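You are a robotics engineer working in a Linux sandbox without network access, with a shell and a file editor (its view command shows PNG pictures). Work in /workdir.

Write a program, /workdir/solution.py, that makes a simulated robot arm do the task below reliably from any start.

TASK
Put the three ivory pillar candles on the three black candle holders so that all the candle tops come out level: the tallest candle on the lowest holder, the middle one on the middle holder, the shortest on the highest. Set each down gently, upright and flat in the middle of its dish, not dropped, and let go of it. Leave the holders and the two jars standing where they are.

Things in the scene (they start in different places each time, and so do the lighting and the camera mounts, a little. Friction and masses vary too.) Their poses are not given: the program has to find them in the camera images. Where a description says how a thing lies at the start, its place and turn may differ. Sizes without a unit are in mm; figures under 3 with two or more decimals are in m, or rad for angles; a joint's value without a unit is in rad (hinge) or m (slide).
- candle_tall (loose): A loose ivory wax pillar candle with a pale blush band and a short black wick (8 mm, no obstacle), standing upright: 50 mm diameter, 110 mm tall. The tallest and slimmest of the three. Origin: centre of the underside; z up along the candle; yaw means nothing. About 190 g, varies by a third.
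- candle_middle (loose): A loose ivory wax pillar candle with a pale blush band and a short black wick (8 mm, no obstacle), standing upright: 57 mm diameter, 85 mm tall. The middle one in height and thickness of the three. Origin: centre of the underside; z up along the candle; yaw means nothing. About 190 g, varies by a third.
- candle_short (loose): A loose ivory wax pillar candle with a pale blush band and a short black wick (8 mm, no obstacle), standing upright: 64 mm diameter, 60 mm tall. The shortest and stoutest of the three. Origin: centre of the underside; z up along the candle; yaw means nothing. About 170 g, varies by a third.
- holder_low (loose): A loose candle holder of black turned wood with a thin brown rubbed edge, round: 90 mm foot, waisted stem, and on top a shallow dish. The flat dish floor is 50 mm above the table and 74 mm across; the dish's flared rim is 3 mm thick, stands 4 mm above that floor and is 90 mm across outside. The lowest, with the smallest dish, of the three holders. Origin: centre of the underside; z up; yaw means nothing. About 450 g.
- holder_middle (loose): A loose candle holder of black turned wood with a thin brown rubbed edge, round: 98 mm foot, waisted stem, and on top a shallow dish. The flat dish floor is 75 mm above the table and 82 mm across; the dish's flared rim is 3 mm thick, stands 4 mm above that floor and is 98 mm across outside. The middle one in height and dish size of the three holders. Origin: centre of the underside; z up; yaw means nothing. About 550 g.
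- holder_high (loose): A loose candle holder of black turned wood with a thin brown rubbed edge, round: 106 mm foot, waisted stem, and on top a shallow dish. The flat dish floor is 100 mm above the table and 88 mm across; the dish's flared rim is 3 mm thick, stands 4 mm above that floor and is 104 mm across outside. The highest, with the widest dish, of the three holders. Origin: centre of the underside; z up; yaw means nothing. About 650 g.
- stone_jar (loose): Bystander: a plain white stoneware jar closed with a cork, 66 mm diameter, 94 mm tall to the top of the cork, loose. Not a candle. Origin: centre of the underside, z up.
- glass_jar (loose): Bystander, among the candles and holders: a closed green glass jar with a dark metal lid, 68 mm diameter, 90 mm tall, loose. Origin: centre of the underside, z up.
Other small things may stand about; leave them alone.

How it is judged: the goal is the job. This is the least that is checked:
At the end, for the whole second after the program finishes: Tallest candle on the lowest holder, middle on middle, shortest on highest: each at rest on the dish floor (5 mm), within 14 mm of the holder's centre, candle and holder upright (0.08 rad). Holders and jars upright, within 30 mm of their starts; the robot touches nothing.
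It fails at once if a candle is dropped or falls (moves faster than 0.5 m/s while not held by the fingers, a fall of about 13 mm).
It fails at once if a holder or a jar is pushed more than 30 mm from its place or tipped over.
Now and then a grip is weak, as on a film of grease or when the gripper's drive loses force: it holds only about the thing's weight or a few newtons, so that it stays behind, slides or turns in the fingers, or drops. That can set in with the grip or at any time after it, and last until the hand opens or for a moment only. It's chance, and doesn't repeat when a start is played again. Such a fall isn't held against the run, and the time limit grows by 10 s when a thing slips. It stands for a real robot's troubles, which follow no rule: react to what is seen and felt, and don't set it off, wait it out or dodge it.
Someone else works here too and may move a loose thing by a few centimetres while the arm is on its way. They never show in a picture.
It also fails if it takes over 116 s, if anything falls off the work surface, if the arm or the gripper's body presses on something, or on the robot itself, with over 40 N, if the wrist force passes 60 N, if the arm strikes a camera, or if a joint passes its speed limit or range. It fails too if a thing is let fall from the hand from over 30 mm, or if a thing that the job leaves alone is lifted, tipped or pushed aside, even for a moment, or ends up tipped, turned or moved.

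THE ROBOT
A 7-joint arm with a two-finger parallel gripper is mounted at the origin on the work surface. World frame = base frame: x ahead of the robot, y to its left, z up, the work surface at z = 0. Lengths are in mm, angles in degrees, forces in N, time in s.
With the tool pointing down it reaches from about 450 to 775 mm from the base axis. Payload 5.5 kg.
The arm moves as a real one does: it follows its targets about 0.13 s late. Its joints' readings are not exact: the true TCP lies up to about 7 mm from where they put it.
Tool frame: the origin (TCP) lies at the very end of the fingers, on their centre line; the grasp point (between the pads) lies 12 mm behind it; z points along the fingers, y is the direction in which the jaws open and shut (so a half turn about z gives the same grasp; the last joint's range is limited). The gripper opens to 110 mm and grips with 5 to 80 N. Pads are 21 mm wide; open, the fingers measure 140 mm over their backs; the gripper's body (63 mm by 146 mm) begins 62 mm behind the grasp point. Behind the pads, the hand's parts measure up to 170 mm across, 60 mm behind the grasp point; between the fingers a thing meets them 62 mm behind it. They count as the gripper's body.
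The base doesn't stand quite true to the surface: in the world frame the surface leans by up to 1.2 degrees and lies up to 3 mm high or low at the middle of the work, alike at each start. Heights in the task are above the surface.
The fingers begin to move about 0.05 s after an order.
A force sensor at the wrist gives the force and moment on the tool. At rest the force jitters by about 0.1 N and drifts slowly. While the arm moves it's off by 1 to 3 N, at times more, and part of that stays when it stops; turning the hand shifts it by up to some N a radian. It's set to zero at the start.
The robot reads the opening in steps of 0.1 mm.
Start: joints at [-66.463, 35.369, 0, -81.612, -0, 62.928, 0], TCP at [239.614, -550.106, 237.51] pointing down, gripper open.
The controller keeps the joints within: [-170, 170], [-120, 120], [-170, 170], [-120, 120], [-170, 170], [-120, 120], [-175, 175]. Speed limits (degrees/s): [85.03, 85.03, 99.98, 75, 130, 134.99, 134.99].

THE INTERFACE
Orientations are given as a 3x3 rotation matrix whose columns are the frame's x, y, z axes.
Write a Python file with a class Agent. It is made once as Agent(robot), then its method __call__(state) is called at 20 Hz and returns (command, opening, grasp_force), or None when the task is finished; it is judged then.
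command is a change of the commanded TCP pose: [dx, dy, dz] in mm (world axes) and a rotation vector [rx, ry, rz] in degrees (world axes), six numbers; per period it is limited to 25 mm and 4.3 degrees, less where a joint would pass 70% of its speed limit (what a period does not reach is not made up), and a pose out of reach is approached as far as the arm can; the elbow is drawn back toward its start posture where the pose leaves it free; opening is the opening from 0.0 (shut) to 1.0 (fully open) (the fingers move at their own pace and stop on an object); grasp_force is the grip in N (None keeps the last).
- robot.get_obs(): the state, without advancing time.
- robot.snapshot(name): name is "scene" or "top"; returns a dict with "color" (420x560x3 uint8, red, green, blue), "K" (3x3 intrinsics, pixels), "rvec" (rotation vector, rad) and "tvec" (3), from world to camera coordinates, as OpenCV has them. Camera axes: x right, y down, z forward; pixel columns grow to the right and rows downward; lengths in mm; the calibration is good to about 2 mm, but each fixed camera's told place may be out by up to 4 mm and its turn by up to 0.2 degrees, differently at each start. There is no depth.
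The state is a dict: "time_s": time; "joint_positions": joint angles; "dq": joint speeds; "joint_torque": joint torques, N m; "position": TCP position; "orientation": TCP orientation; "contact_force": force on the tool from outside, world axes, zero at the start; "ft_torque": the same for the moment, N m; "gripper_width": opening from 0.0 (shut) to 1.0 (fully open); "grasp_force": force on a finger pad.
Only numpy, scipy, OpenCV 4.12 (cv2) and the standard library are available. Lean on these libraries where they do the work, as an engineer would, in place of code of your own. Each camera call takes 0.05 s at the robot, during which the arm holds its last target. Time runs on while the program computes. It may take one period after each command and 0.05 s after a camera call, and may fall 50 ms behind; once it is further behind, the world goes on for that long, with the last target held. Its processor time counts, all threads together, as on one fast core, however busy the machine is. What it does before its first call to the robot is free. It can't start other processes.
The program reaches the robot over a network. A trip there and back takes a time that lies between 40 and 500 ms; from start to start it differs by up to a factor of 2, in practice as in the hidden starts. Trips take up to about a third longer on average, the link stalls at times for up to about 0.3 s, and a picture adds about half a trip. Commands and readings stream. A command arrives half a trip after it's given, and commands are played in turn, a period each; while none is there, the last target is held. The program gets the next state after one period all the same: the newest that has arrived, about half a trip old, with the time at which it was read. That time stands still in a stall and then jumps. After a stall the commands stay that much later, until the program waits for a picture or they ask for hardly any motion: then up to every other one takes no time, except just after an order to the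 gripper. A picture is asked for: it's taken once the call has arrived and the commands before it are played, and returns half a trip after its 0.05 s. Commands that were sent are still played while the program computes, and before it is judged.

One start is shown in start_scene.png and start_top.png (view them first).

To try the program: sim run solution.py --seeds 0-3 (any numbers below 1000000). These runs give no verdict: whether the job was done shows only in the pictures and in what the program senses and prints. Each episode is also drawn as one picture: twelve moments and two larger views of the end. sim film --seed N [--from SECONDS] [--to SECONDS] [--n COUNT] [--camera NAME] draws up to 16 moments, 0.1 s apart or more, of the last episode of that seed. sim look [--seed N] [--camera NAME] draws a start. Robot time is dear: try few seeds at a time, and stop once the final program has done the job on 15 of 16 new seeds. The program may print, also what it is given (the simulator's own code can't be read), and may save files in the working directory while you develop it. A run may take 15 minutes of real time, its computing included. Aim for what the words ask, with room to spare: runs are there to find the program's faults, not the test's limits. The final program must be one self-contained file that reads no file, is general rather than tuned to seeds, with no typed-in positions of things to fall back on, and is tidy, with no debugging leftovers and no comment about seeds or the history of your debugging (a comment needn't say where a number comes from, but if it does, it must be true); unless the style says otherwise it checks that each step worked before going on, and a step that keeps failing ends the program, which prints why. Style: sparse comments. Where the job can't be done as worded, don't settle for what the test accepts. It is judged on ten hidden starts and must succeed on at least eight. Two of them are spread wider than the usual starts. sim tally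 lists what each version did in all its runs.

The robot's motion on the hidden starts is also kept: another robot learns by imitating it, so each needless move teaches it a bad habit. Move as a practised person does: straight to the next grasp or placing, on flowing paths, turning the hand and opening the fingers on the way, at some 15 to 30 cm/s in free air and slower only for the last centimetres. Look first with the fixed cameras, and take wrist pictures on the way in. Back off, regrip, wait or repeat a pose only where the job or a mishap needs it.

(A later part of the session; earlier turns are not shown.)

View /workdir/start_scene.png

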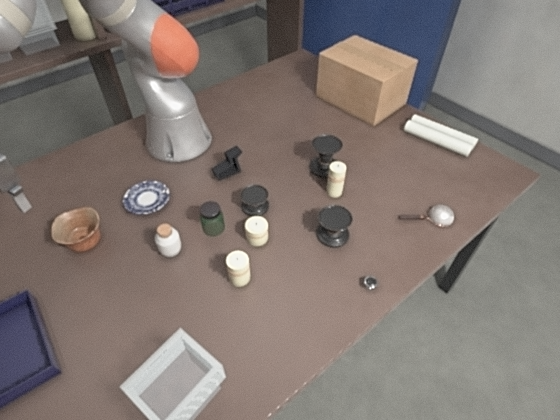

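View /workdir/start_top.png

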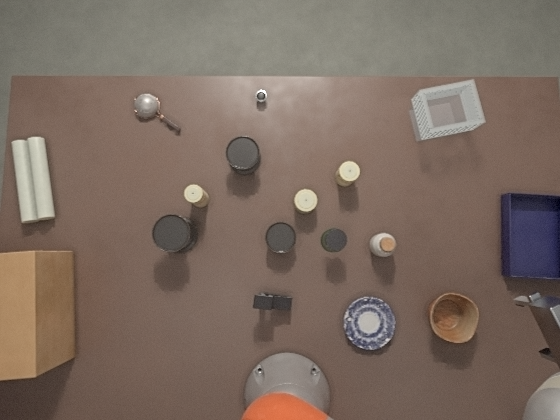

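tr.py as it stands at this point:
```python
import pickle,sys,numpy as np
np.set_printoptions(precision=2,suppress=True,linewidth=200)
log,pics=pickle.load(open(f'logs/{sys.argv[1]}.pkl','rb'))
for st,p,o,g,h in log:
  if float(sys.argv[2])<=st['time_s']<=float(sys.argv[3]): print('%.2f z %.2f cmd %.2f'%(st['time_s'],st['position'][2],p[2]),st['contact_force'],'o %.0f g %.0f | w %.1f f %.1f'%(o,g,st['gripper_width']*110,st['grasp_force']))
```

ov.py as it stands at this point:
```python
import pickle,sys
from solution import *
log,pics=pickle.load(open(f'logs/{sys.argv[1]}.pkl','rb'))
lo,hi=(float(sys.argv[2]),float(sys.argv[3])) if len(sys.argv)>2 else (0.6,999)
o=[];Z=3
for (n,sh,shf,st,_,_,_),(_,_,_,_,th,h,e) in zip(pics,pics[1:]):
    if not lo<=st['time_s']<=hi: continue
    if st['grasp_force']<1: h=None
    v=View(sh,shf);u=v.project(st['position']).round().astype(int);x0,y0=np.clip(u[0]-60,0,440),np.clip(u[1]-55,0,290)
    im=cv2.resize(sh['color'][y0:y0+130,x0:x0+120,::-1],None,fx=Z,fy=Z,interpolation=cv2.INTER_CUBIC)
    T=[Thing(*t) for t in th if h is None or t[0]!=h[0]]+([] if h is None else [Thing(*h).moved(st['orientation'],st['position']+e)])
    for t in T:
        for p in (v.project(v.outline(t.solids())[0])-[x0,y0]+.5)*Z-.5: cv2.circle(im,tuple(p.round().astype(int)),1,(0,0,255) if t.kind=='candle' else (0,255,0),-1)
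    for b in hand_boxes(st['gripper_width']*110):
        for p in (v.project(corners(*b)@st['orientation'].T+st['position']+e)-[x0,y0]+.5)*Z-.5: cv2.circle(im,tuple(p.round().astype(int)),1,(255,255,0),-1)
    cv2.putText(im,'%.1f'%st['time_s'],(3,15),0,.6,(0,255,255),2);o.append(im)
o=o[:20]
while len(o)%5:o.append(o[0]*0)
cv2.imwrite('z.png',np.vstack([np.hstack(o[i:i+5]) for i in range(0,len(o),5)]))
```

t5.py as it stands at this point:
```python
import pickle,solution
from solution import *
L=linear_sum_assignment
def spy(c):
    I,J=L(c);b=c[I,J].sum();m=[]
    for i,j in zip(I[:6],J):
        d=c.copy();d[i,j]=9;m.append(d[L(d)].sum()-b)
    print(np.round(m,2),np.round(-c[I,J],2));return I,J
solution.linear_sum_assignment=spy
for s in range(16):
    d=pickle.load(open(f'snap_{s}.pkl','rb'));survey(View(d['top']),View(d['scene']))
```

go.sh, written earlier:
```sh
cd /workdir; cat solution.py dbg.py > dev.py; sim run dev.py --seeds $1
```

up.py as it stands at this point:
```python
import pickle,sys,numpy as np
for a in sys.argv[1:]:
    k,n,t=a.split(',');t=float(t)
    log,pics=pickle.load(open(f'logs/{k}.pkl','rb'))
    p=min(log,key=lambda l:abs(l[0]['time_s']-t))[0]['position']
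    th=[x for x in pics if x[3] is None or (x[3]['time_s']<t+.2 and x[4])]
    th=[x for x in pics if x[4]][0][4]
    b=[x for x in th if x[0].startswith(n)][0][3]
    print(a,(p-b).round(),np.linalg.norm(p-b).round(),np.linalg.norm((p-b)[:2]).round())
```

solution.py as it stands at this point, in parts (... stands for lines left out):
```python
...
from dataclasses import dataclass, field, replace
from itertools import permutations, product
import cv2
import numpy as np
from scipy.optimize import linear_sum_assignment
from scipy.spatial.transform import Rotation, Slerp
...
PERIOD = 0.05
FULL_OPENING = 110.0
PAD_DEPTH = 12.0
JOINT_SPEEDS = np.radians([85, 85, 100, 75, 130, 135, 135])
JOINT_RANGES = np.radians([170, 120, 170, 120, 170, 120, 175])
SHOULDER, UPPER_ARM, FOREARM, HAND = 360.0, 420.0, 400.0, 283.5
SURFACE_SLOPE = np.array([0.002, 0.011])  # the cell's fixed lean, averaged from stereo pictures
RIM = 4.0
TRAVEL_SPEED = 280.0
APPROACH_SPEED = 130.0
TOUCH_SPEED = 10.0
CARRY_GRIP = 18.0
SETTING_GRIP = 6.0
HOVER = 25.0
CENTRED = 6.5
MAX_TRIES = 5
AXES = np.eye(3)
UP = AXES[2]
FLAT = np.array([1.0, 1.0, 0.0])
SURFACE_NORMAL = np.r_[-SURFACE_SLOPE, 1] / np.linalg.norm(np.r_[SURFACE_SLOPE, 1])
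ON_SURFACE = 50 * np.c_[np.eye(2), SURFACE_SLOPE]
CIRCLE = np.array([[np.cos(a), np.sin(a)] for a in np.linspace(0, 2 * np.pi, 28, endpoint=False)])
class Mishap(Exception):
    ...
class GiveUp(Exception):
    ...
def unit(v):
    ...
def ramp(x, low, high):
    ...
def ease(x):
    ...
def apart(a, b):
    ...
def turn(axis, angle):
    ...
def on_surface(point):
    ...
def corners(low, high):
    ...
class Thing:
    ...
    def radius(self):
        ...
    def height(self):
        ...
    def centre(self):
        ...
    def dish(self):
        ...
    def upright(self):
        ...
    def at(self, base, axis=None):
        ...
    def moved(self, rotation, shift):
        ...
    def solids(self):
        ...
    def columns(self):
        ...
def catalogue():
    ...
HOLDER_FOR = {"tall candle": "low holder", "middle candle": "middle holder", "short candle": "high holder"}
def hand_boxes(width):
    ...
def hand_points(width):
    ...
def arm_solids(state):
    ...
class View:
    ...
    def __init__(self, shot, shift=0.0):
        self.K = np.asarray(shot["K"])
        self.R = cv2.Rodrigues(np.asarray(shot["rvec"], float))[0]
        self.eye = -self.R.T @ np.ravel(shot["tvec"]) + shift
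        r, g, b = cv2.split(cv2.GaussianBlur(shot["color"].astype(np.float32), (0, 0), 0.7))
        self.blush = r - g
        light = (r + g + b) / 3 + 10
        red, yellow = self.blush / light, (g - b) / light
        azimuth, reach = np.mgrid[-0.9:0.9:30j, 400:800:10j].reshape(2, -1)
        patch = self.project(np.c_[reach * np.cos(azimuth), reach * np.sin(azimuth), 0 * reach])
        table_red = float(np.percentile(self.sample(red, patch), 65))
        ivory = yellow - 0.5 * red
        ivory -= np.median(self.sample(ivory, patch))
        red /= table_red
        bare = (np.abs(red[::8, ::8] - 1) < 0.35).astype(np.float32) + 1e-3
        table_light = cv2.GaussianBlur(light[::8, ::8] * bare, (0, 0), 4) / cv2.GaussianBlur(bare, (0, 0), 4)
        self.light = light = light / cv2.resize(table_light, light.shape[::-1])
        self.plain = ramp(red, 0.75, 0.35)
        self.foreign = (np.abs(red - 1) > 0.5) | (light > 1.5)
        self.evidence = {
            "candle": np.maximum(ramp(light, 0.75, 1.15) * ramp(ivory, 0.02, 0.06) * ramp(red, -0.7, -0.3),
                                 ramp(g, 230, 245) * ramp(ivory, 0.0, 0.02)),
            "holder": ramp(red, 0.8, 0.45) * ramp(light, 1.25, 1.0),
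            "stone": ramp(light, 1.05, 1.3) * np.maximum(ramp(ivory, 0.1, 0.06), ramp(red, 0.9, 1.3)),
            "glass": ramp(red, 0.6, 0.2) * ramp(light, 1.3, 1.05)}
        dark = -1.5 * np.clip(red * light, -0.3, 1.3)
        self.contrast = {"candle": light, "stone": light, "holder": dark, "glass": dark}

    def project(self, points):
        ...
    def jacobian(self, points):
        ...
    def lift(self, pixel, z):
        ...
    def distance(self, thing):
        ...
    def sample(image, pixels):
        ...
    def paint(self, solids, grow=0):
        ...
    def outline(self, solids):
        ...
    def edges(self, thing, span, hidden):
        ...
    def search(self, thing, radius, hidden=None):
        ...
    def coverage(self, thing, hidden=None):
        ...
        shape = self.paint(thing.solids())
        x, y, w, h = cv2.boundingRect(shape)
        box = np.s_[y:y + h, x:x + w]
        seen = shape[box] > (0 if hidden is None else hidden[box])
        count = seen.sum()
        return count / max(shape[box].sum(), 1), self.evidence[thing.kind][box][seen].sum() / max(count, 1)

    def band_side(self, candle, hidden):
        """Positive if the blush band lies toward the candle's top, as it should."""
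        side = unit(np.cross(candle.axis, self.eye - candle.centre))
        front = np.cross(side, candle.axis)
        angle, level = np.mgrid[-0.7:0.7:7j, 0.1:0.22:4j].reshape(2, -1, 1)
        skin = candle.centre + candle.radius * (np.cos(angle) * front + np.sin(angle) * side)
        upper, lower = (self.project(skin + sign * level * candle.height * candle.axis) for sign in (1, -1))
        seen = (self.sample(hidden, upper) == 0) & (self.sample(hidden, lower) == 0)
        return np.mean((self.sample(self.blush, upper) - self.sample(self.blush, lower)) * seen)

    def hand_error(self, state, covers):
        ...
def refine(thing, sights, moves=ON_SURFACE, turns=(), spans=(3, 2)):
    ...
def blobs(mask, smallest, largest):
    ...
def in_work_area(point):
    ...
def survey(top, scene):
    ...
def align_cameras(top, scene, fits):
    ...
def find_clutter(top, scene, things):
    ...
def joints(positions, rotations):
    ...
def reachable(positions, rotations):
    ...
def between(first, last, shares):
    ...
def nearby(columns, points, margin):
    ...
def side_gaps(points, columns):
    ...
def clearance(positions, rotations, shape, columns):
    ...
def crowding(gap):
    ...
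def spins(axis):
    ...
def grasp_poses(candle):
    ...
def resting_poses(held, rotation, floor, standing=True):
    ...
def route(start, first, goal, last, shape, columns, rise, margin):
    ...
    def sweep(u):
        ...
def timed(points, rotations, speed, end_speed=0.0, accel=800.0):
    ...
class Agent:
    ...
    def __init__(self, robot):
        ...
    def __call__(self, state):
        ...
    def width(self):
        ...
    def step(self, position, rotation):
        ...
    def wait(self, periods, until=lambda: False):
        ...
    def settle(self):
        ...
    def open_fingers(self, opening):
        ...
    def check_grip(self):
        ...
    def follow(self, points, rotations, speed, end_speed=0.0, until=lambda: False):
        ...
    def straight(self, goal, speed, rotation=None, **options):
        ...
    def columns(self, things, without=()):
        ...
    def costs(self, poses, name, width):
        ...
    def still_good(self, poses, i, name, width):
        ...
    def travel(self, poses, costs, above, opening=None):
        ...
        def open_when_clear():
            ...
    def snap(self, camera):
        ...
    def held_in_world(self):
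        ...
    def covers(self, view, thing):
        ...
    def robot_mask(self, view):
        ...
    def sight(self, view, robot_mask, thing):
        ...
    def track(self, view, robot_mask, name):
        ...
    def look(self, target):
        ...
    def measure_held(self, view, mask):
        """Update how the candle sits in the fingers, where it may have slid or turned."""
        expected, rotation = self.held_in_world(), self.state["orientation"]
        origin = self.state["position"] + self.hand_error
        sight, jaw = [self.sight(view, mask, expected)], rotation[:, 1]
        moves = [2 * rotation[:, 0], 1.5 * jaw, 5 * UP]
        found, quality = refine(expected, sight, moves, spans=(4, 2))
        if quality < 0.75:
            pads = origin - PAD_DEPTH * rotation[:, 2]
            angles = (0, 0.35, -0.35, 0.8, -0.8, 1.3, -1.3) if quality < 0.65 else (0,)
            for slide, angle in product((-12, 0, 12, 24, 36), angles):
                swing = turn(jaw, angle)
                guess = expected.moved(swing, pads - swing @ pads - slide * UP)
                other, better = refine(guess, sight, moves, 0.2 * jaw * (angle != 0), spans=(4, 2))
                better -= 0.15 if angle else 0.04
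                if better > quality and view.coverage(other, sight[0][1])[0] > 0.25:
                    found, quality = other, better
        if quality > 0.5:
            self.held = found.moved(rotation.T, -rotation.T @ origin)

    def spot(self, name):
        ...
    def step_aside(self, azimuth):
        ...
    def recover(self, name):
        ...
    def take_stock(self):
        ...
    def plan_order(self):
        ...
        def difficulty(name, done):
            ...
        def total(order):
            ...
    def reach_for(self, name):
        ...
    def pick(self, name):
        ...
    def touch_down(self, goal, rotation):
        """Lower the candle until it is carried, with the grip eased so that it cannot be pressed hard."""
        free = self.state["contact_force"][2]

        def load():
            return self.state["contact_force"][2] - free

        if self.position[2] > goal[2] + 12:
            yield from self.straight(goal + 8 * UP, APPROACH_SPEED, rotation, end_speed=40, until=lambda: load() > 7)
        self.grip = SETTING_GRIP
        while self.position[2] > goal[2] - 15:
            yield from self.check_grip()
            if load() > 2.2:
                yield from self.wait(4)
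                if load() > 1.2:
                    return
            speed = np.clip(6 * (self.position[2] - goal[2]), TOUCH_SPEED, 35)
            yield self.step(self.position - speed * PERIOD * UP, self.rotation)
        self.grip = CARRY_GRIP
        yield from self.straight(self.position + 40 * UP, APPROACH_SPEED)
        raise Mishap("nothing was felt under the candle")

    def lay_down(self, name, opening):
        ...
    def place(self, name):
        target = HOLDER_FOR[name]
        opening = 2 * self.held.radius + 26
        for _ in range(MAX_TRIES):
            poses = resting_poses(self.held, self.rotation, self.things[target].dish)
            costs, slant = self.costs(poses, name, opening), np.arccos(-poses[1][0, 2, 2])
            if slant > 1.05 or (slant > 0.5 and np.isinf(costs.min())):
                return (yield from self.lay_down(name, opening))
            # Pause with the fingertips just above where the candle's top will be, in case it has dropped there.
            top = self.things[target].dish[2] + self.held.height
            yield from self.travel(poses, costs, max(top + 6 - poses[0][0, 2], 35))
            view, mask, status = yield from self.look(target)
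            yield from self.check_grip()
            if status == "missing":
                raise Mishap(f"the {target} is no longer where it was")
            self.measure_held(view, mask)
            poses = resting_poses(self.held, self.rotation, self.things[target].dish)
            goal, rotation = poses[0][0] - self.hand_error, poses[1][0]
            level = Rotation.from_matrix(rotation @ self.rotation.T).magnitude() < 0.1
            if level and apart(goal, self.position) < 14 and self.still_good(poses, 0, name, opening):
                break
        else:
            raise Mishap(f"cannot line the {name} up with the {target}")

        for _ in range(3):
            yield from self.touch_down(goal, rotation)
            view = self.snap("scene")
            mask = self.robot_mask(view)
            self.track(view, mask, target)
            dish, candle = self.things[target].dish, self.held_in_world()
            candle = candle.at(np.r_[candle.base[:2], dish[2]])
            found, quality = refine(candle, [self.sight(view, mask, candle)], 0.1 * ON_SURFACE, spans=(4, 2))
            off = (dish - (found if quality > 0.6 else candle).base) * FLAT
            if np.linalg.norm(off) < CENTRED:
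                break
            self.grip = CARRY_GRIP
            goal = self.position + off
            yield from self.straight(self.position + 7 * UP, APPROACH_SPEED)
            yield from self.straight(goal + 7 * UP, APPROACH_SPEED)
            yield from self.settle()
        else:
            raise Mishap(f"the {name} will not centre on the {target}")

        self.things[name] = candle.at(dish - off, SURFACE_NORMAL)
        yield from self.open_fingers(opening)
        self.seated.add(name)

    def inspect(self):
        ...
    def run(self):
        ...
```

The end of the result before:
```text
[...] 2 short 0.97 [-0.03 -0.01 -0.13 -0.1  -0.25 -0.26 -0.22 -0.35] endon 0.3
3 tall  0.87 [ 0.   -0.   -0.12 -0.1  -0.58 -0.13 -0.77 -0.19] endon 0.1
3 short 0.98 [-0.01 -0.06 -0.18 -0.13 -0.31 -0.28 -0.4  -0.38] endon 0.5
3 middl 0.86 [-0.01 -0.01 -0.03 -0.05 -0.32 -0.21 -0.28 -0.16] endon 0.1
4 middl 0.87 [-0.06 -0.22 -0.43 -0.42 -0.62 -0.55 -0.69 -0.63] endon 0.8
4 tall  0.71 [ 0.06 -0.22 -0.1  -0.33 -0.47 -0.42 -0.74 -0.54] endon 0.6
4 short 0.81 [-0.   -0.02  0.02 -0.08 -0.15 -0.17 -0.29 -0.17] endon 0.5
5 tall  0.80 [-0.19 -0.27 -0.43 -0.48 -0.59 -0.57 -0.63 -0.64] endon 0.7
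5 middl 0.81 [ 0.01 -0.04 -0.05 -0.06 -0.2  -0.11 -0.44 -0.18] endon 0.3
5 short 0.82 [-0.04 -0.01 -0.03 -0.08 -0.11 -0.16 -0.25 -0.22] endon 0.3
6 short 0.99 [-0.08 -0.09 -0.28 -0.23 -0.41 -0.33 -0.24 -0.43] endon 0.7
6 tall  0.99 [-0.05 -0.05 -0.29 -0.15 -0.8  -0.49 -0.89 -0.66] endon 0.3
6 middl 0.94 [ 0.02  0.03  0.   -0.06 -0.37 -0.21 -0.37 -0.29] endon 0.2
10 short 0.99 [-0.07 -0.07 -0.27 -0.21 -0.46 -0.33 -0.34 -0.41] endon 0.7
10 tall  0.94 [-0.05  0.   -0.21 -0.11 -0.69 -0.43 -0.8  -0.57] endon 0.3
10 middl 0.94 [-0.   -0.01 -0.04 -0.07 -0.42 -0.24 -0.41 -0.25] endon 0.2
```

```bash
cd /workdir; python3 - <<'E'
s=open('solution.py').read()
def span(a,b,new):
    global s
    i=s.index(a);j=s.index(b,i);s=s[:i]+new+s[j:]
span("        expected, rotation = self.held_in_world()","        if quality > 0.5:\n            self.held",'''        expected, rotation = self.held_in_world(), self.state["orientation"]
        origin = self.state["position"] + self.hand_error
        pads, jaw = origin - PAD_DEPTH * rotation[:, 2], rotation[:, 1]
        sight, moves = self.sight(view, mask, expected), [2 * rotation[:, 0], 1.5 * jaw, 5 * UP]

        def attempt(slide, angle, doubt):
            swing = turn(jaw, angle)
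            guess = expected.moved(swing, pads - swing @ pads - slide * UP)
            fit, score = refine(guess, [sight], moves, 0.2 * jaw * (angle != 0), spans=(4, 2))
            return fit, score - doubt - view.spill(fit, sight[1])

        found, quality = attempt(0, 0, 0)
        if quality < 0.8:
            fits = [(found, quality)] + [attempt(slide, 0, 0.04) for slide in (-10, 10, 20, 30, 40)]
            if max(score for _, score in fits) < 0.74:
                fits += [attempt(slide, side * angle, 0.15)
                         for slide, side, angle in product((0, 14, 28), (1, -1), (0.35, 0.8, 1.3))]
            found, quality = max(fits, key=lambda fit: fit[1])
''')
s=s.replace('''    def band_side(''','''    def spill(self, thing, hidden):
        """How much of the thing's colour shows just outside its silhouette, relative to its area."""
        inside, around = (self.paint(thing.solids(), grow) for grow in (1, 7))
        return self.evidence[thing.kind][around > (inside | hidden)].sum() / max(np.count_nonzero(inside > hidden), 1)

    def band_side(''')
open('solution.py','w').write(s)
E
OMP_NUM_THREADS=1 python3 t4.py 1 2 3 4 5 6 10 | tail -8; sh go.sh 20-25
```

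```text
[[ 0.4  0.4  1.3  0.   0.7  0.8  1.8  0.   0.7  1.   1.9  0. ]
 [ 0.8  0.5  2.8  0.   1.3  1.   3.6  0.   1.5  1.1  3.9  0. ]
 [ 0.6  0.4  1.5  0.   1.4  1.   3.   0.   1.9  1.3  7.2  0. ]
 [ 0.8  0.4  2.9  0.   1.3  0.8  3.4  0.   1.5  0.9  3.8  0. ]
 [ 8.   0.5  2.3 14.3 18.8  0.9 12.7 14.3 18.9  1.4 16.9 14.3]
 [ 8.8  0.5  2.5 14.3 17.2  0.9  8.5 14.3 17.9  2.  11.2 14.3]
 [ 1.8  0.7  4.7  7.7 17.1  1.1 11.9 12.6 18.2  1.8 17.3 34.4]
 [ 4.9  0.7  3.2  8.7 28.6  1.5  7.4 34.4 42.9  1.7 32.2 34.4]]
seed 20: ran (24.03 s, 0.24 s of it while the program computed)
  peaks (forces smoothed over 0.04 s; joint_speed as a share of its limit): {'wrist_N': 12.39, 'joint_speed': 0.58}; upsets: ['candle_tall was moved 26 mm at 2.5 s']
  printed:
    3.48    track tall candle seen 26.2
    3.48 look tall candle seen q 0.61 herr [-1.2 -5.4 -0.8] lag [-0.2 -0.   0.7]
    4.14 look tall candle seen q 0.85 herr [-0.1 -5.3 -1.2] lag [ 0.2 -0.2  0.4]
    5.29 picked tall candle 49.2 [582.6 -45.9  64.7] slant 1 gap 32
    7.44 look low holder seen q 0.66 herr [-2.9 -6.   0.7] lag [-0.1  0.2  0.8]
    7.44    held q 0.97 n 1 [1.1 1.2 3.3] [ 0. -0.] 
    8.53    touch dz 0.6 peak 14.2 now 13.8 took 1.10
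    8.88 PLACED tall candle q 0.90 off [-0.9 -0.6]
    10.68 look short candle seen q 0.92 herr [-1.7 -5.2 -0.3] lag [-0.1 -0.   0.9]
    11.74 picked short candle 63.2 [ 451.8 -146.4   23.6] slant 1 gap 60
    13.65 look high holder seen q 0.68 herr [ 0.2 -3.6 -1.1] lag [-0.2 -0.1  0.6]
    13.65    held q 0.94 n 1 [-0.3  0.   1.9] [ 0. -0.] 
    14.89    touch dz -1.9 peak 14.1 now 13.8 took 1.25
    15.26 PLACED short candle q 0.88 off [ 3.1 -1.4]
    16.80 look middle candle seen q 0.84 herr [ 0.2 -4.7 -1.3] lag [-0.2  0.   1.1]
    17.86 picked middle candle 56.6 [698.8  50.   42.8] slant 1 gap 36
    20.35 look middle holder seen q 0.79 herr [-2.7 -6.4  0.5] lag [-0.1  0.2  0.9]
    20.35    held q 0.97 n 1 [ 0.9  0.3 -2.3] [-0.  0.] 
    21.36    touch dz 1.8 peak 13.5 now 13.3 took 1.00
    21.70 PLACED middle candle q 0.90 off [-2.3 -1.3]
    All three candles stand on their holders.
    log 13
seed 21: ran (23.0 s, 0.31 s of it while the program computed)
  peaks (forces smoothed over 0.04 s; joint_speed as a share of its limit): {'wrist_N': 12.64, 'joint_speed': 0.43}
  printed:
    3.28 look short candle seen q 0.87 herr [ 0.1 -1.1 -0.2] lag [-0.3 -0.   1.1]
    4.29 picked short candle 63.0 [ 664.8 -147.5   24. ] slant 1 gap 44
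    6.02 look high holder seen q 0.72 herr [ 0.5  0.6 -0. ] lag [-0.1 -0.1  0.9]
    6.02    held q 0.96 n 1 [ 0.2 -0.3 -0. ] [0. 0.] 
    7.16    touch dz -1.0 peak 13.5 now 13.7 took 1.15
    7.55 PLACED short candle q 0.90 off [ 1.8 -0.9]
    9.56 look tall candle seen q 0.83 herr [-1.3  5.1  2.4] lag [-0.1 -0.2  0.9]
    10.66 picked tall candle 49.2 [481.2 265.9  64.4] slant 1 gap 52
    12.14 look low holder seen q 0.74 herr [ 1.8  0.7 -0.3] lag [-0.3  0.1  1. ]
    12.14    held q 0.75 n 6 [ 1.1  0.7 -6.3] [-0.  0.] 
    13.19    touch dz 1.0 peak 13.5 now 14.1 took 1.05
    13.47 PLACED tall candle q 0.87 off [-1.5  2. ]
    15.16 look middle candle seen q 0.86 herr [3.4 3.2 0.3] lag [-0.2 -0.1  0.8]
    16.25 picked middle candle 56.6 [595.9 297.8  43.8] slant 1 gap 60
    19.43 look middle holder seen q 0.79 herr [-2.  -1.4  0.5] lag [-0.2  0.1  1. ]
    19.43    held q 0.78 n 6 [-0.8  0.8 -3.4] [0. 0.] 
    20.43    touch dz 1.5 peak 14.1 now 13.6 took 1.00
    20.69 PLACED middle candle q 0.92 off [-1.   1.3]
    All three candles stand on their holders.
    log 12
seed 22: ran (22.8 s, 0.31 s of it while the program computed)
  peaks (forces smoothed over 0.04 s; joint_speed as a share of its limit): {'wrist_N': 13.63, 'joint_speed': 0.59}
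  printed:
    3.23 look tall candle seen q 0.71 herr [-3.1 -2.9  0.4] lag [-0.2 -0.1  1.2]
    4.33 picked tall candle 49.5 [562.6 -51.6  63.1] slant 1 gap 44
    6.87 look low holder seen q 0.70 herr [-0.6 -1.8 -0.6] lag [-0.2 -0.2  0.9]
    6.87    held q 0.76 n 6 [-0.1  0.3 -2.2] [ 0. -0.] 
    7.72    touch dz 6.2 peak 3.2 now 1.3 took 0.85
    8.12 PLACED tall candle q 0.86 off [-0.5  1.5]
    9.70 look short candle seen q 0.83 herr [-3.   3.7  2.4] lag [-0.1 -0.1  1.1]
    10.75 picked short candle 63.2 [472.6 313.1  26.1] slant 1 gap 35
    13.38 look high holder seen q 0.66 herr [-2.4 -3.  -0.1] lag [-0.3  0.1  0.9]
    13.38    held q 0.75 n 6 [ 2.1 -1.  -6.7] [-0.  0.] 
    14.33    touch dz 1.8 peak 14.6 now 13.6 took 0.95
    14.68 PLACED short candle q 0.69 off [-1.9  1.6]
    16.29 look middle candle seen q 0.71 herr [-1.7 -1.9 -0.2] lag [-0.2 -0.1  1.3]
    17.40 picked middle candle 56.5 [691.4 178.1  43.1] slant 1 gap 45
    19.08 look middle holder seen q 0.67 herr [ 0.1 -1.2 -0.5] lag [-0.  -0.   0.3]
    19.08    held q 0.58 n 24 [ 0.9  0.6 -3. ] [-0. -0.] 
    20.20    touch dz 1.1 peak 13.9 now 13.7 took 1.05
    20.48 PLACED middle candle q 0.70 off [-0.1  2.6]
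    All three candles stand on their holders.
    log 11
seed 23: ran (23.7 s, 0.4 s of it while the program computed)
  peaks (forces smoothed over 0.04 s; joint_speed as a share of its limit): {'wrist_N': 13.07, 'joint_speed': 0.59}; upsets: ['candle_tall was moved 27 mm at 6.1 s']
  printed:
    2.72 look short candle seen q 0.95 herr [-3.7 -4.7  0.6] lag [-0.2 -0.1  1.2]
    3.72 picked short candle 63.3 [ 452.3 -175.8   22.4] slant 1 gap 29
    5.29 look high holder seen q 0.73 herr [-3.1 -4.8  0. ] lag [-0.3 -0.1  1.1]
    5.29    held q 0.76 n 6 [0.  0.2 1.2] [ 0. -0.] 
    6.19    touch dz 1.3 peak 3.5 now 3.4 took 0.90
    6.53 PLACED short candle q 0.93 off [ 4.6 -1.3]
    8.54    track tall candle seen 27.3
    8.54 look tall candle seen q 0.42 herr [ 0.2 -1.3 -0.5] lag [-0.1 -0.2  1. ]
    9.12 look tall candle seen q 0.80 herr [ 0.2 -1.2 -0.5] lag [-0.4 -0.3  0.4]
    10.22 picked tall candle 49.1 [466.3 195.6  66.5] slant 1 gap 52
    11.75 look low holder seen q 0.75 herr [-1.7 -1.9 -0.3] lag [-0.4 -0.2  0.9]
    11.75    held q 0.66 n 24 [0.5 1.  1.9] [-0. -0.] 
    13.47    touch dz -3.9 peak 14.1 now 13.3 took 1.65
    13.83 PLACED tall candle q 0.82 off [ 4.  -3.9]
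    15.71 look middle candle seen q 0.83 herr [ 2.   1.  -0.4] lag [ 0.  -0.1  1.2]
    16.76 picked middle candle 55.9 [386.3 356.6  44.7] slant 1 gap 60
    19.65 look middle holder seen q 0.72 herr [-2.4 -3.1 -0.3] lag [-0.2 -0.   0.8]
    19.65    held q 0.68 n 24 [1.  0.9 0.2] [ 0. -0.] 
    21.06    touch dz -1.8 peak 14.8 now 13.9 took 1.35
    21.35 PLACED middle candle q 0.82 off [ 3.2 -1.2]
    All three candles stand on their holders.
    log 14
seed 24: ran (24.58 s, 0.26 s of it while the program computed)
  peaks (forces smoothed over 0.04 s; joint_speed as a share of its limit): {'wrist_N': 14.17, 'joint_speed': 0.46}; upsets: ['candle_tall was moved 35 mm at 2.7 s']
  printed:
    4.08    track tall candle seen 34.8
    4.08    track glass jar seen 8.9
    4.08 look short candle seen q 0.87 herr [-0.7  0.6  0.4] lag [-0.2 -0.1  0.8]
    5.08 picked short candle 63.5 [521.6 184.3  26.8] slant 1 gap 22
    7.42 look high holder seen q 0.76 herr [-3.2 -0.6  1. ] lag [-0.2  0.1  1. ]
    7.42    held q 0.90 n 1 [ 0.1  0.5 -1.1] [-0.  0.] 
    8.42    touch dz 0.6 peak 14.9 now 14.3 took 1.00
    8.77 PLACED short candle q 0.93 off [ 0.6 -0.5]
    10.37 look tall candle seen q 0.84 herr [-2.5  0.8  1. ] lag [-0.2 -0.1  0.9]
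    11.47 picked tall candle 49.4 [575.4  25.5  63.3] slant 1 gap 60
    13.57 look low holder seen q 0.78 herr [-4.6 -0.4  1.2] lag [-0.2  0.1  0.7]
    13.57    held q 0.88 n 1 [ 0.5 -0.7 -1.7] [-0.  0.] 
    14.67    touch dz 0.8 peak 15.8 now 15.1 took 1.10
    15.01 PLACED tall candle q 0.93 off [-0.3  0.4]
    16.69 look middle candle seen q 0.87 herr [-3.9  0.1  0.9] lag [-0.2 -0.1  1.1]
    17.75 picked middle candle 55.9 [703.9 -53.5  39.5] slant 1 gap 60
    20.55 look middle holder seen q 0.82 herr [-4.9  0.3  1.9] lag [-0.1  0.1  0.8]
    20.55    held q 0.91 n 1 [ 0.4 -0.4 -2.4] [-0.  0.] 
    21.75    touch dz 1.5 peak 15.2 now 14.7 took 1.20
    22.26 PLACED middle candle q 0.89 off [-1.2 -0.1]
    All three candles stand on their holders.
    log 15
seed 25: ran (24.37 s, 0.25 s of it while the program computed)
  peaks (forces smoothed over 0.04 s; joint_speed as a share of its limit): {'wrist_N': 14.82, 'joint_speed': 0.54}
  printed:
    2.67 look middle candle seen q 0.93 herr [-3.2 -3.9  0.7] lag [-0.2 -0.   1.1]
    3.81 picked middle candle 56.3 [ 442.9 -198.4   37.6] slant 1 gap 24
    6.58 look middle holder seen q 0.81 herr [ 1.5 -3.4 -1.9] lag [-0.2 -0.2  0.7]
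    6.58    held q 0.90 n 1 [ 0.3 -0.3 -1.8] [ 0. -0.] 
    8.18    touch dz -3.7 peak 16.8 now 16.4 took 1.60
    8.76 PLACED middle candle q 0.96 off [ 2.8 -2.3]
    10.82 look tall candle seen q 0.92 herr [-2.2 -4.2 -0.6] lag [-0.2  0.1  0.8]
    11.93 picked tall candle 49.5 [707.9  56.9  65.5] slant 1 gap 60
    13.68 look low holder seen q 0.74 herr [-2.9 -4.5  0.1] lag [-0.1  0.1  0.8]
    13.68    held q 0.85 n 1 [ 0.5  0.1 -1.4] [-0.  0.] 
    14.78    touch dz 0.7 peak 16.2 now 15.1 took 1.10
    15.13 PLACED tall candle q 0.92 off [-1.4  0.2]
    16.95 look short candle seen q 0.98 herr [-1.3 -3.5 -0.4] lag [-0.  -0.1  0.9]
    18.01 picked short candle 63.4 [461.1  22.2  25.6] slant 1 gap 60
    20.68 look high holder seen q 0.80 herr [-4.4 -4.9  1.1] lag [-0.2  0.1  1. ]
    20.68    held q 1.00 n 1 [-0.1 -0.2 -0.5] [-0.  0.] 
    21.73    touch dz 0.2 peak 15.4 now 15.3 took 1.05
    22.07 PLACED short candle q 0.97 off [0.6 0. ]
    All three candles stand on their holders.
    log 16
seed 20 drawn, picture: /workdir/pics/film_34_20.png
seed 21 drawn, picture: /workdir/pics/film_34_21.png
seed 22 drawn, picture: /workdir/pics/film_34_22.png
seed 23 drawn, picture: /workdir/pics/film_34_23.png
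seed 24 drawn, picture: /workdir/pics/film_34_24.png
seed 25 drawn, picture: /workdir/pics/film_34_25.png
6 run
```

```bash
cd /workdir; python3 tr.py 11 6.5 8.4; echo; python3 tr.py 14 5.2 6.7; echo; python3 tr.py 6 12.4 13.9; python3 ov.py 11
```

View /workdir/z.png

```text
6.92 z 169.52 cmd 165.73 [ 0.85 -0.39 -2.25] o 0 g 18 | w 49.5 f 18.0
6.97 z 169.30 cmd 161.43 [ 0.87 -0.41 -1.73] o 0 g 18 | w 49.5 f 18.0
7.02 z 169.03 cmd 155.68 [ 1.02 -0.29 -1.42] o 0 g 18 | w 49.5 f 18.0
7.07 z 168.14 cmd 149.57 [ 0.94 -0.49 -1.35] o 0 g 18 | w 49.5 f 18.0
7.12 z 166.11 cmd 143.45 [ 1.38 -0.48  0.48] o 0 g 18 | w 49.5 f 18.0
7.17 z 162.63 cmd 137.33 [ 0.68 -0.34  0.14] o 0 g 18 | w 49.5 f 18.0
7.22 z 157.90 cmd 131.36 [-0.25 -0.99 -1.03] o 0 g 18 | w 49.5 f 18.0
7.25 z 154.29 cmd 126.83 [ 0.5  -0.55 -1.42] o 0 g 18 | w 49.5 f 18.0
7.25 z 154.29 cmd 124.04 [ 0.5  -0.55 -1.42] o 0 g 18 | w 49.5 f 18.0
7.25 z 154.29 cmd 122.29 [ 0.5  -0.55 -1.42] o 0 g 6 | w 49.5 f 18.0
7.42 z 135.62 cmd 120.54 [ 0.88 -0.9  -4.85] o 0 g 6 | w 49.5 f 18.0
7.47 z 133.02 cmd 119.19 [ 0.6  -0.26 -3.29] o 0 g 6 | w 49.5 f 18.0
7.52 z 131.58 cmd 119.19 [ 0.46 -0.06  0.27] o 0 g 6 | w 49.5 f 18.0
7.57 z 129.32 cmd 119.19 [ 0.2   1.05 -1.55] o 0 g 6 | w 49.8 f 6.0
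7.61 z 127.02 cmd 119.19 [ 0.23 -0.31 -1.9 ] o 0 g 6 | w 49.8 f 6.0
7.67 z 124.20 cmd 119.19 [ 0.62  0.32 -2.5 ] o 0 g 6 | w 49.8 f 6.0
7.72 z 122.19 cmd 119.19 [ 0.84  0.   -1.43] o 76 g 6 | w 49.8 f 6.0
8.01 z 119.13 cmd 119.19 [ 0.62 -0.32 -1.43] o 76 g 6 | w 49.8 f 6.0
8.07 z 119.12 cmd 119.19 [ 0.52 -0.21 -1.62] o 76 g 6 | w 49.8 f 6.0
8.12 z 119.16 cmd 120.84 [ 0.64 -0.13  0.33] o 76 g 6 | w 58.9 f 0.0
8.18 z 119.19 cmd 123.28 [ 0.65 -0.26  0.31] o 76 g 6 | w 70.8 f 0.0
8.22 z 119.21 cmd 128.17 [ 0.59 -0.29  0.06] o 76 g 6 | w 73.8 f 0.0
8.27 z 119.62 cmd 135.10 [ 1.02 -0.2  -0.33] o 76 g 6 | w 75.3 f 0.0
8.32 z 120.87 cmd 144.03 [ 0.88 -0.08 -0.79] o 76 g 6 | w 75.7 f 0.0
8.36 z 122.83 cmd 154.95 [ 0.95 -0.78 -1.93] o 76 g 6 | w 75.8 f 0.0

5.34 z 164.89 cmd 161.27 [ 0.18 -0.28 -2.09] o 0 g 18 | w 63.3 f 18.0
5.39 z 164.60 cmd 157.33 [ 0.11 -0.55 -1.94] o 0 g 18 | w 63.3 f 18.0
5.44 z 164.27 cmd 151.82 [ 0.27 -0.86 -1.33] o 0 g 18 | w 63.3 f 18.0
5.49 z 163.30 cmd 145.97 [ 0.25 -0.75 -0.99] o 0 g 18 | w 63.3 f 18.0
5.54 z 161.19 cmd 140.32 [ 0.34 -0.22 -0.48] o 0 g 18 | w 63.3 f 18.0
5.58 z 158.39 cmd 136.10 [ 0.29 -0.27 -1.41] o 0 g 18 | w 63.3 f 18.0
5.63 z 153.90 cmd 133.48 [-0.22  0.67 -1.55] o 0 g 18 | w 63.3 f 18.0
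5.69 z 147.81 cmd 131.73 [-0.98  0.33 -1.66] o 0 g 6 | w 63.3 f 18.0
5.74 z 142.70 cmd 129.98 [-0.43  0.73 -2.21] o 0 g 6 | w 63.3 f 18.0
5.79 z 138.57 cmd 128.63 [-0.87 -0.76 -3.  ] o 0 g 6 | w 63.5 f 6.0
5.84 z 135.45 cmd 127.68 [ 0.04 -0.91 -2.55] o 0 g 6 | w 63.5 f 6.0
5.88 z 133.42 cmd 127.02 [-0.12 -0.71 -1.55] o 0 g 6 | w 63.5 f 6.0
5.94 z 131.12 cmd 126.52 [-1.38 -0.78 -1.98] o 0 g 6 | w 63.5 f 6.0
5.99 z 129.58 cmd 126.52 [ 0.07 -0.64  0.17] o 0 g 6 | w 63.2 f 5.9
6.04 z 128.43 cmd 126.52 [-0.05 -0.49  0.63] o 0 g 6 | w 63.0 f 6.0
6.10 z 127.47 cmd 126.52 [-0.41 -0.64  0.87] o 0 g 6 | w 63.0 f 6.0
6.14 z 127.01 cmd 126.52 [-0.13 -0.71  0.6 ] o 0 g 6 | w 63.0 f 6.0
6.19 z 126.73 cmd 126.52 [-0.11 -0.78  0.77] o 90 g 6 | w 63.0 f 6.0
6.38 z 126.53 cmd 126.52 [-0.21 -0.56  0.76] o 90 g 6 | w 63.0 f 6.0
6.42 z 126.53 cmd 126.52 [-0.22 -0.6   0.93] o 90 g 6 | w 63.0 f 6.0
6.47 z 126.52 cmd 126.52 [ 0.18 -0.65  0.16] o 90 g 6 | w 69.8 f 0.0
6.53 z 126.52 cmd 128.17 [ 0.11 -0.67  0.23] o 90 g 6 | w 82.3 f 0.0
6.58 z 126.52 cmd 130.54 [ 0.19 -0.53  0.22] o 90 g 6 | w 87.3 f 0.0
6.62 z 126.53 cmd 135.32 [ 0.15 -0.7  -0.01] o 90 g 6 | w 89.0 f 0.0
6.67 z 126.84 cmd 142.15 [ 0.04 -0.68 -0.13] o 90 g 6 | w 89.7 f 0.0

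12.54 z 158.96 cmd 155.67 [ 0.05 -0.13 -1.68] o 0 g 18 | w 49.1 f 18.0
12.59 z 158.79 cmd 151.90 [ 0.05  0.01 -1.34] o 0 g 18 | w 49.1 f 18.0
12.64 z 158.50 cmd 146.61 [ 0.08  0.28 -0.96] o 0 g 18 | w 49.1 f 18.0
12.69 z 157.59 cmd 140.91 [ 0.3   0.4  -0.24] o 0 g 18 | w 49.1 f 18.0
12.74 z 155.62 cmd 135.45 [ 0.36 -0.4  -1.48] o 0 g 18 | w 49.1 f 18.0
12.79 z 152.64 cmd 131.39 [-0.38 -0.28 -1.82] o 0 g 18 | w 49.1 f 18.0
12.84 z 148.46 cmd 128.86 [ 0.63  0.22 -0.62] o 0 g 18 | w 49.1 f 18.0
12.89 z 143.46 cmd 127.11 [-0.48 -0.15 -1.33] o 0 g 6 | w 49.1 f 18.0
12.94 z 138.50 cmd 125.36 [-0.42 -0.71 -2.13] o 0 g 6 | w 49.1 f 18.0
12.99 z 134.28 cmd 124.01 [ 0.15 -0.1  -1.66] o 0 g 6 | w 49.2 f 6.0
13.04 z 130.98 cmd 123.06 [-0.12  0.46 -2.56] o 0 g 6 | w 49.2 f 6.0
13.09 z 128.51 cmd 122.40 [-0.73  0.48 -2.18] o 0 g 6 | w 49.2 f 6.0
13.13 z 126.83 cmd 121.90 [-0.87 -0.35 -1.26] o 0 g 6 | w 49.2 f 6.0
13.19 z 124.97 cmd 121.40 [-0.96 -0.88 -0.69] o 0 g 6 | w 49.2 f 6.0
13.24 z 123.81 cmd 121.40 [-0.44 -1.06  1.01] o 0 g 6 | w 49.2 f 6.0
13.29 z 122.96 cmd 121.40 [-0.1  -0.24  1.03] o 0 g 6 | w 49.2 f 6.0
13.34 z 122.30 cmd 121.40 [-0.26 -0.47  0.65] o 0 g 6 | w 49.2 f 6.0
13.39 z 121.83 cmd 121.40 [-0.55 -0.29  0.68] o 0 g 6 | w 49.2 f 6.0
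13.44 z 121.58 cmd 121.40 [-0.48  0.06  0.72] o 76 g 6 | w 49.2 f 6.0
13.62 z 121.41 cmd 121.40 [-0.32 -0.15  0.72] o 76 g 6 | w 49.2 f 6.0
13.62 z 121.41 cmd 121.40 [-0.41 -0.15  1.05] o 76 g 6 | w 49.2 f 6.0
13.72 z 121.40 cmd 123.02 [-0.09 -0.02  0.04] o 76 g 6 | w 58.3 f 0.0
13.77 z 121.40 cmd 125.30 [-0.08 -0.06 -0.08] o 76 g 6 | w 69.7 f 0.0
13.82 z 121.40 cmd 129.94 [-0.12  0.01 -0.1 ] o 76 g 6 | w 73.8 f 0.0
13.87 z 121.40 cmd 136.58 [-0.07  0.05 -0.09] o 76 g 6 | w 75.2 f 0.0
```

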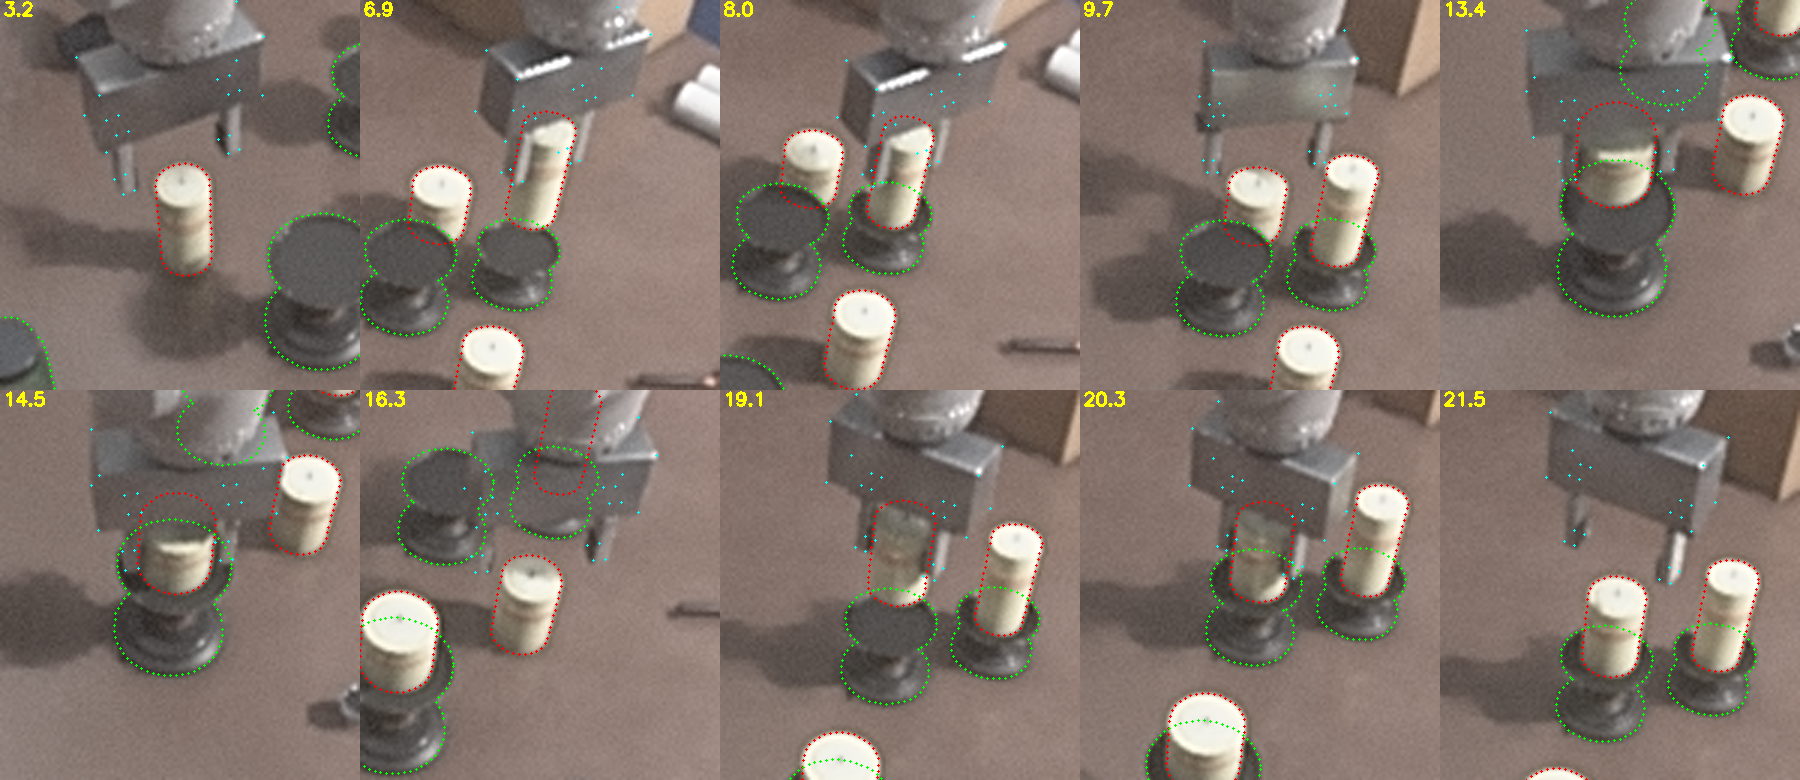

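```bash
cd /workdir; python3 - <<'E'
s=open('solution.py').read()
def rep(a,b):
    global s
    assert s.count(a)==1,a
    s=s.replace(a,b)
def span(a,b,new):
    global s
    i=s.index(a);j=s.index(b,i);s=s[:i]+new+s[j:]
span("        self.grip = SETTING_GRIP\n        while","        self.grip = CARRY_GRIP\n        yield from self.straight(self.position + 40",'''        while (gap := self.position[2] - goal[2]) > -15:
            yield from self.check_grip()
            if gap < 2.5 or load() > 5:
                self.grip = SETTING_GRIP
            # A slippery candle pushes back with little more than its weight, which counts only well past the goal.
            needed = 4.5 if gap > -7 else 1.2
            if load() > needed:
                yield from self.wait(3)
                if load() > needed:
                    return
            yield self.step(self.position - np.clip(6 * gap, TOUCH_SPEED, 35) * PERIOD * UP, self.rotation)
''')
rep('''"candle": np.maximum(ramp(light, 0.75, 1.15) * ramp(ivory, 0.02, 0.06) * ramp(red, -0.7, -0.3),
                                 ramp(g, 230, 245) * ramp(ivory, 0.0, 0.02)),''','''"candle": np.maximum(np.maximum(lit, shaded) * ramp(red, -0.7, -0.3), glaring),''')
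rep('''        self.evidence = {''','''        lit = ramp(light, 0.75, 1.15) * ramp(ivory, 0.02, 0.06)
        shaded = ramp(light, 0.5, 0.7) * ramp(ivory, 0.05, 0.08) * ramp(yellow, 0.06, 0.1)
        glaring = ramp(g, 230, 245) * ramp(ivory, 0.0, 0.02)
        self.evidence = {''')
open('solution.py','w').write(s)
E
cat > t7.py <<'E'
import pickle
from solution import *
o=[]
for k,t in((11,19.1),(11,13.4),(11,14.5),(14,11.7),(14,19.6),(3,18),(9,20.1),(4,29.2),(11,3.2)):
  log,pics=pickle.load(open(f'logs/{k}.pkl','rb'))
  n,sh,shf,st,*_=min(pics[:-1],key=lambda p:abs(p[3]['time_s']-t))
  v=View(sh,shf);u=v.project(st['position']).round().astype(int);x0,y0=np.clip(u[0]-50,0,440),np.clip(u[1]-40,0,290)
  b=np.s_[y0:y0+110,x0:x0+100]
  o.append(np.hstack([sh['color'][b][...,::-1],(np.dstack([v.evidence['holder'],v.evidence['candle'],0*v.light])[b]*255).astype('u1')]))
cv2.imwrite('z.png',cv2.resize(np.vstack([np.hstack(o[i:i+3]) for i in(0,3,6)]),None,fx=3,fy=3))
E
python3 t7.py; python3 t5.py | awk '{print}' | tail -16
```

View /workdir/z.png

```text
[0.3  0.3  0.32 0.43 0.32 0.29] [0.85 0.88 0.81 0.77 0.75 0.72 0.79 0.76]
[0.28 0.28 0.3  0.21 0.25 0.32] [0.83 0.87 0.92 0.71 0.74 0.76 0.74 0.74]
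[0.33 0.31 0.31 0.34 0.4  0.35] [0.87 0.85 0.86 0.71 0.79 0.7  0.76 0.66]
[0.35 0.34 0.34 0.6  0.55 0.55] [0.86 0.89 0.94 0.72 0.78 0.72 0.68 0.76]
[0.32 0.3  0.3  0.52 0.52 0.55] [0.88 0.82 0.89 0.74 0.78 0.72 0.72 0.73]
[0.38 0.37 0.37 0.2  0.5  0.56] [0.88 0.86 0.95 0.74 0.79 0.75 0.81 0.78]
[0.36 0.29 0.29 0.55 0.48 0.48] [0.83 0.91 0.82 0.7  0.77 0.65 0.69 0.67]
[0.27 0.2  0.2  0.5  0.5  0.53] [0.81 0.74 0.86 0.72 0.71 0.7  0.76 0.73]
[0.27 0.27 0.33 0.62 0.6  0.6 ] [0.89 0.84 0.89 0.74 0.75 0.74 0.68 0.72]
[0.3  0.27 0.27 0.46 0.46 0.58] [0.82 0.85 0.87 0.73 0.74 0.8  0.79 0.75]
[0.35 0.3  0.3  0.28 0.28 0.23] [0.88 0.9  0.84 0.7  0.73 0.69 0.71 0.71]
[0.32 0.22 0.22 0.45 0.45 0.48] [0.85 0.83 0.9  0.74 0.75 0.75 0.79 0.74]
[0.29 0.26 0.26 0.2  0.54 0.54] [0.89 0.83 0.92 0.7  0.77 0.79 0.8  0.72]
[0.33 0.33 0.34 0.49 0.46 0.46] [0.87 0.87 0.91 0.71 0.77 0.75 0.66 0.73]
[0.4  0.4  0.39 0.21 0.45 0.5 ] [0.9  0.89 0.89 0.73 0.71 0.69 0.75 0.61]
[0.35 0.34 0.34 0.51 0.49 0.49] [0.83 0.95 0.85 0.73 0.76 0.75 0.77 0.74]
```

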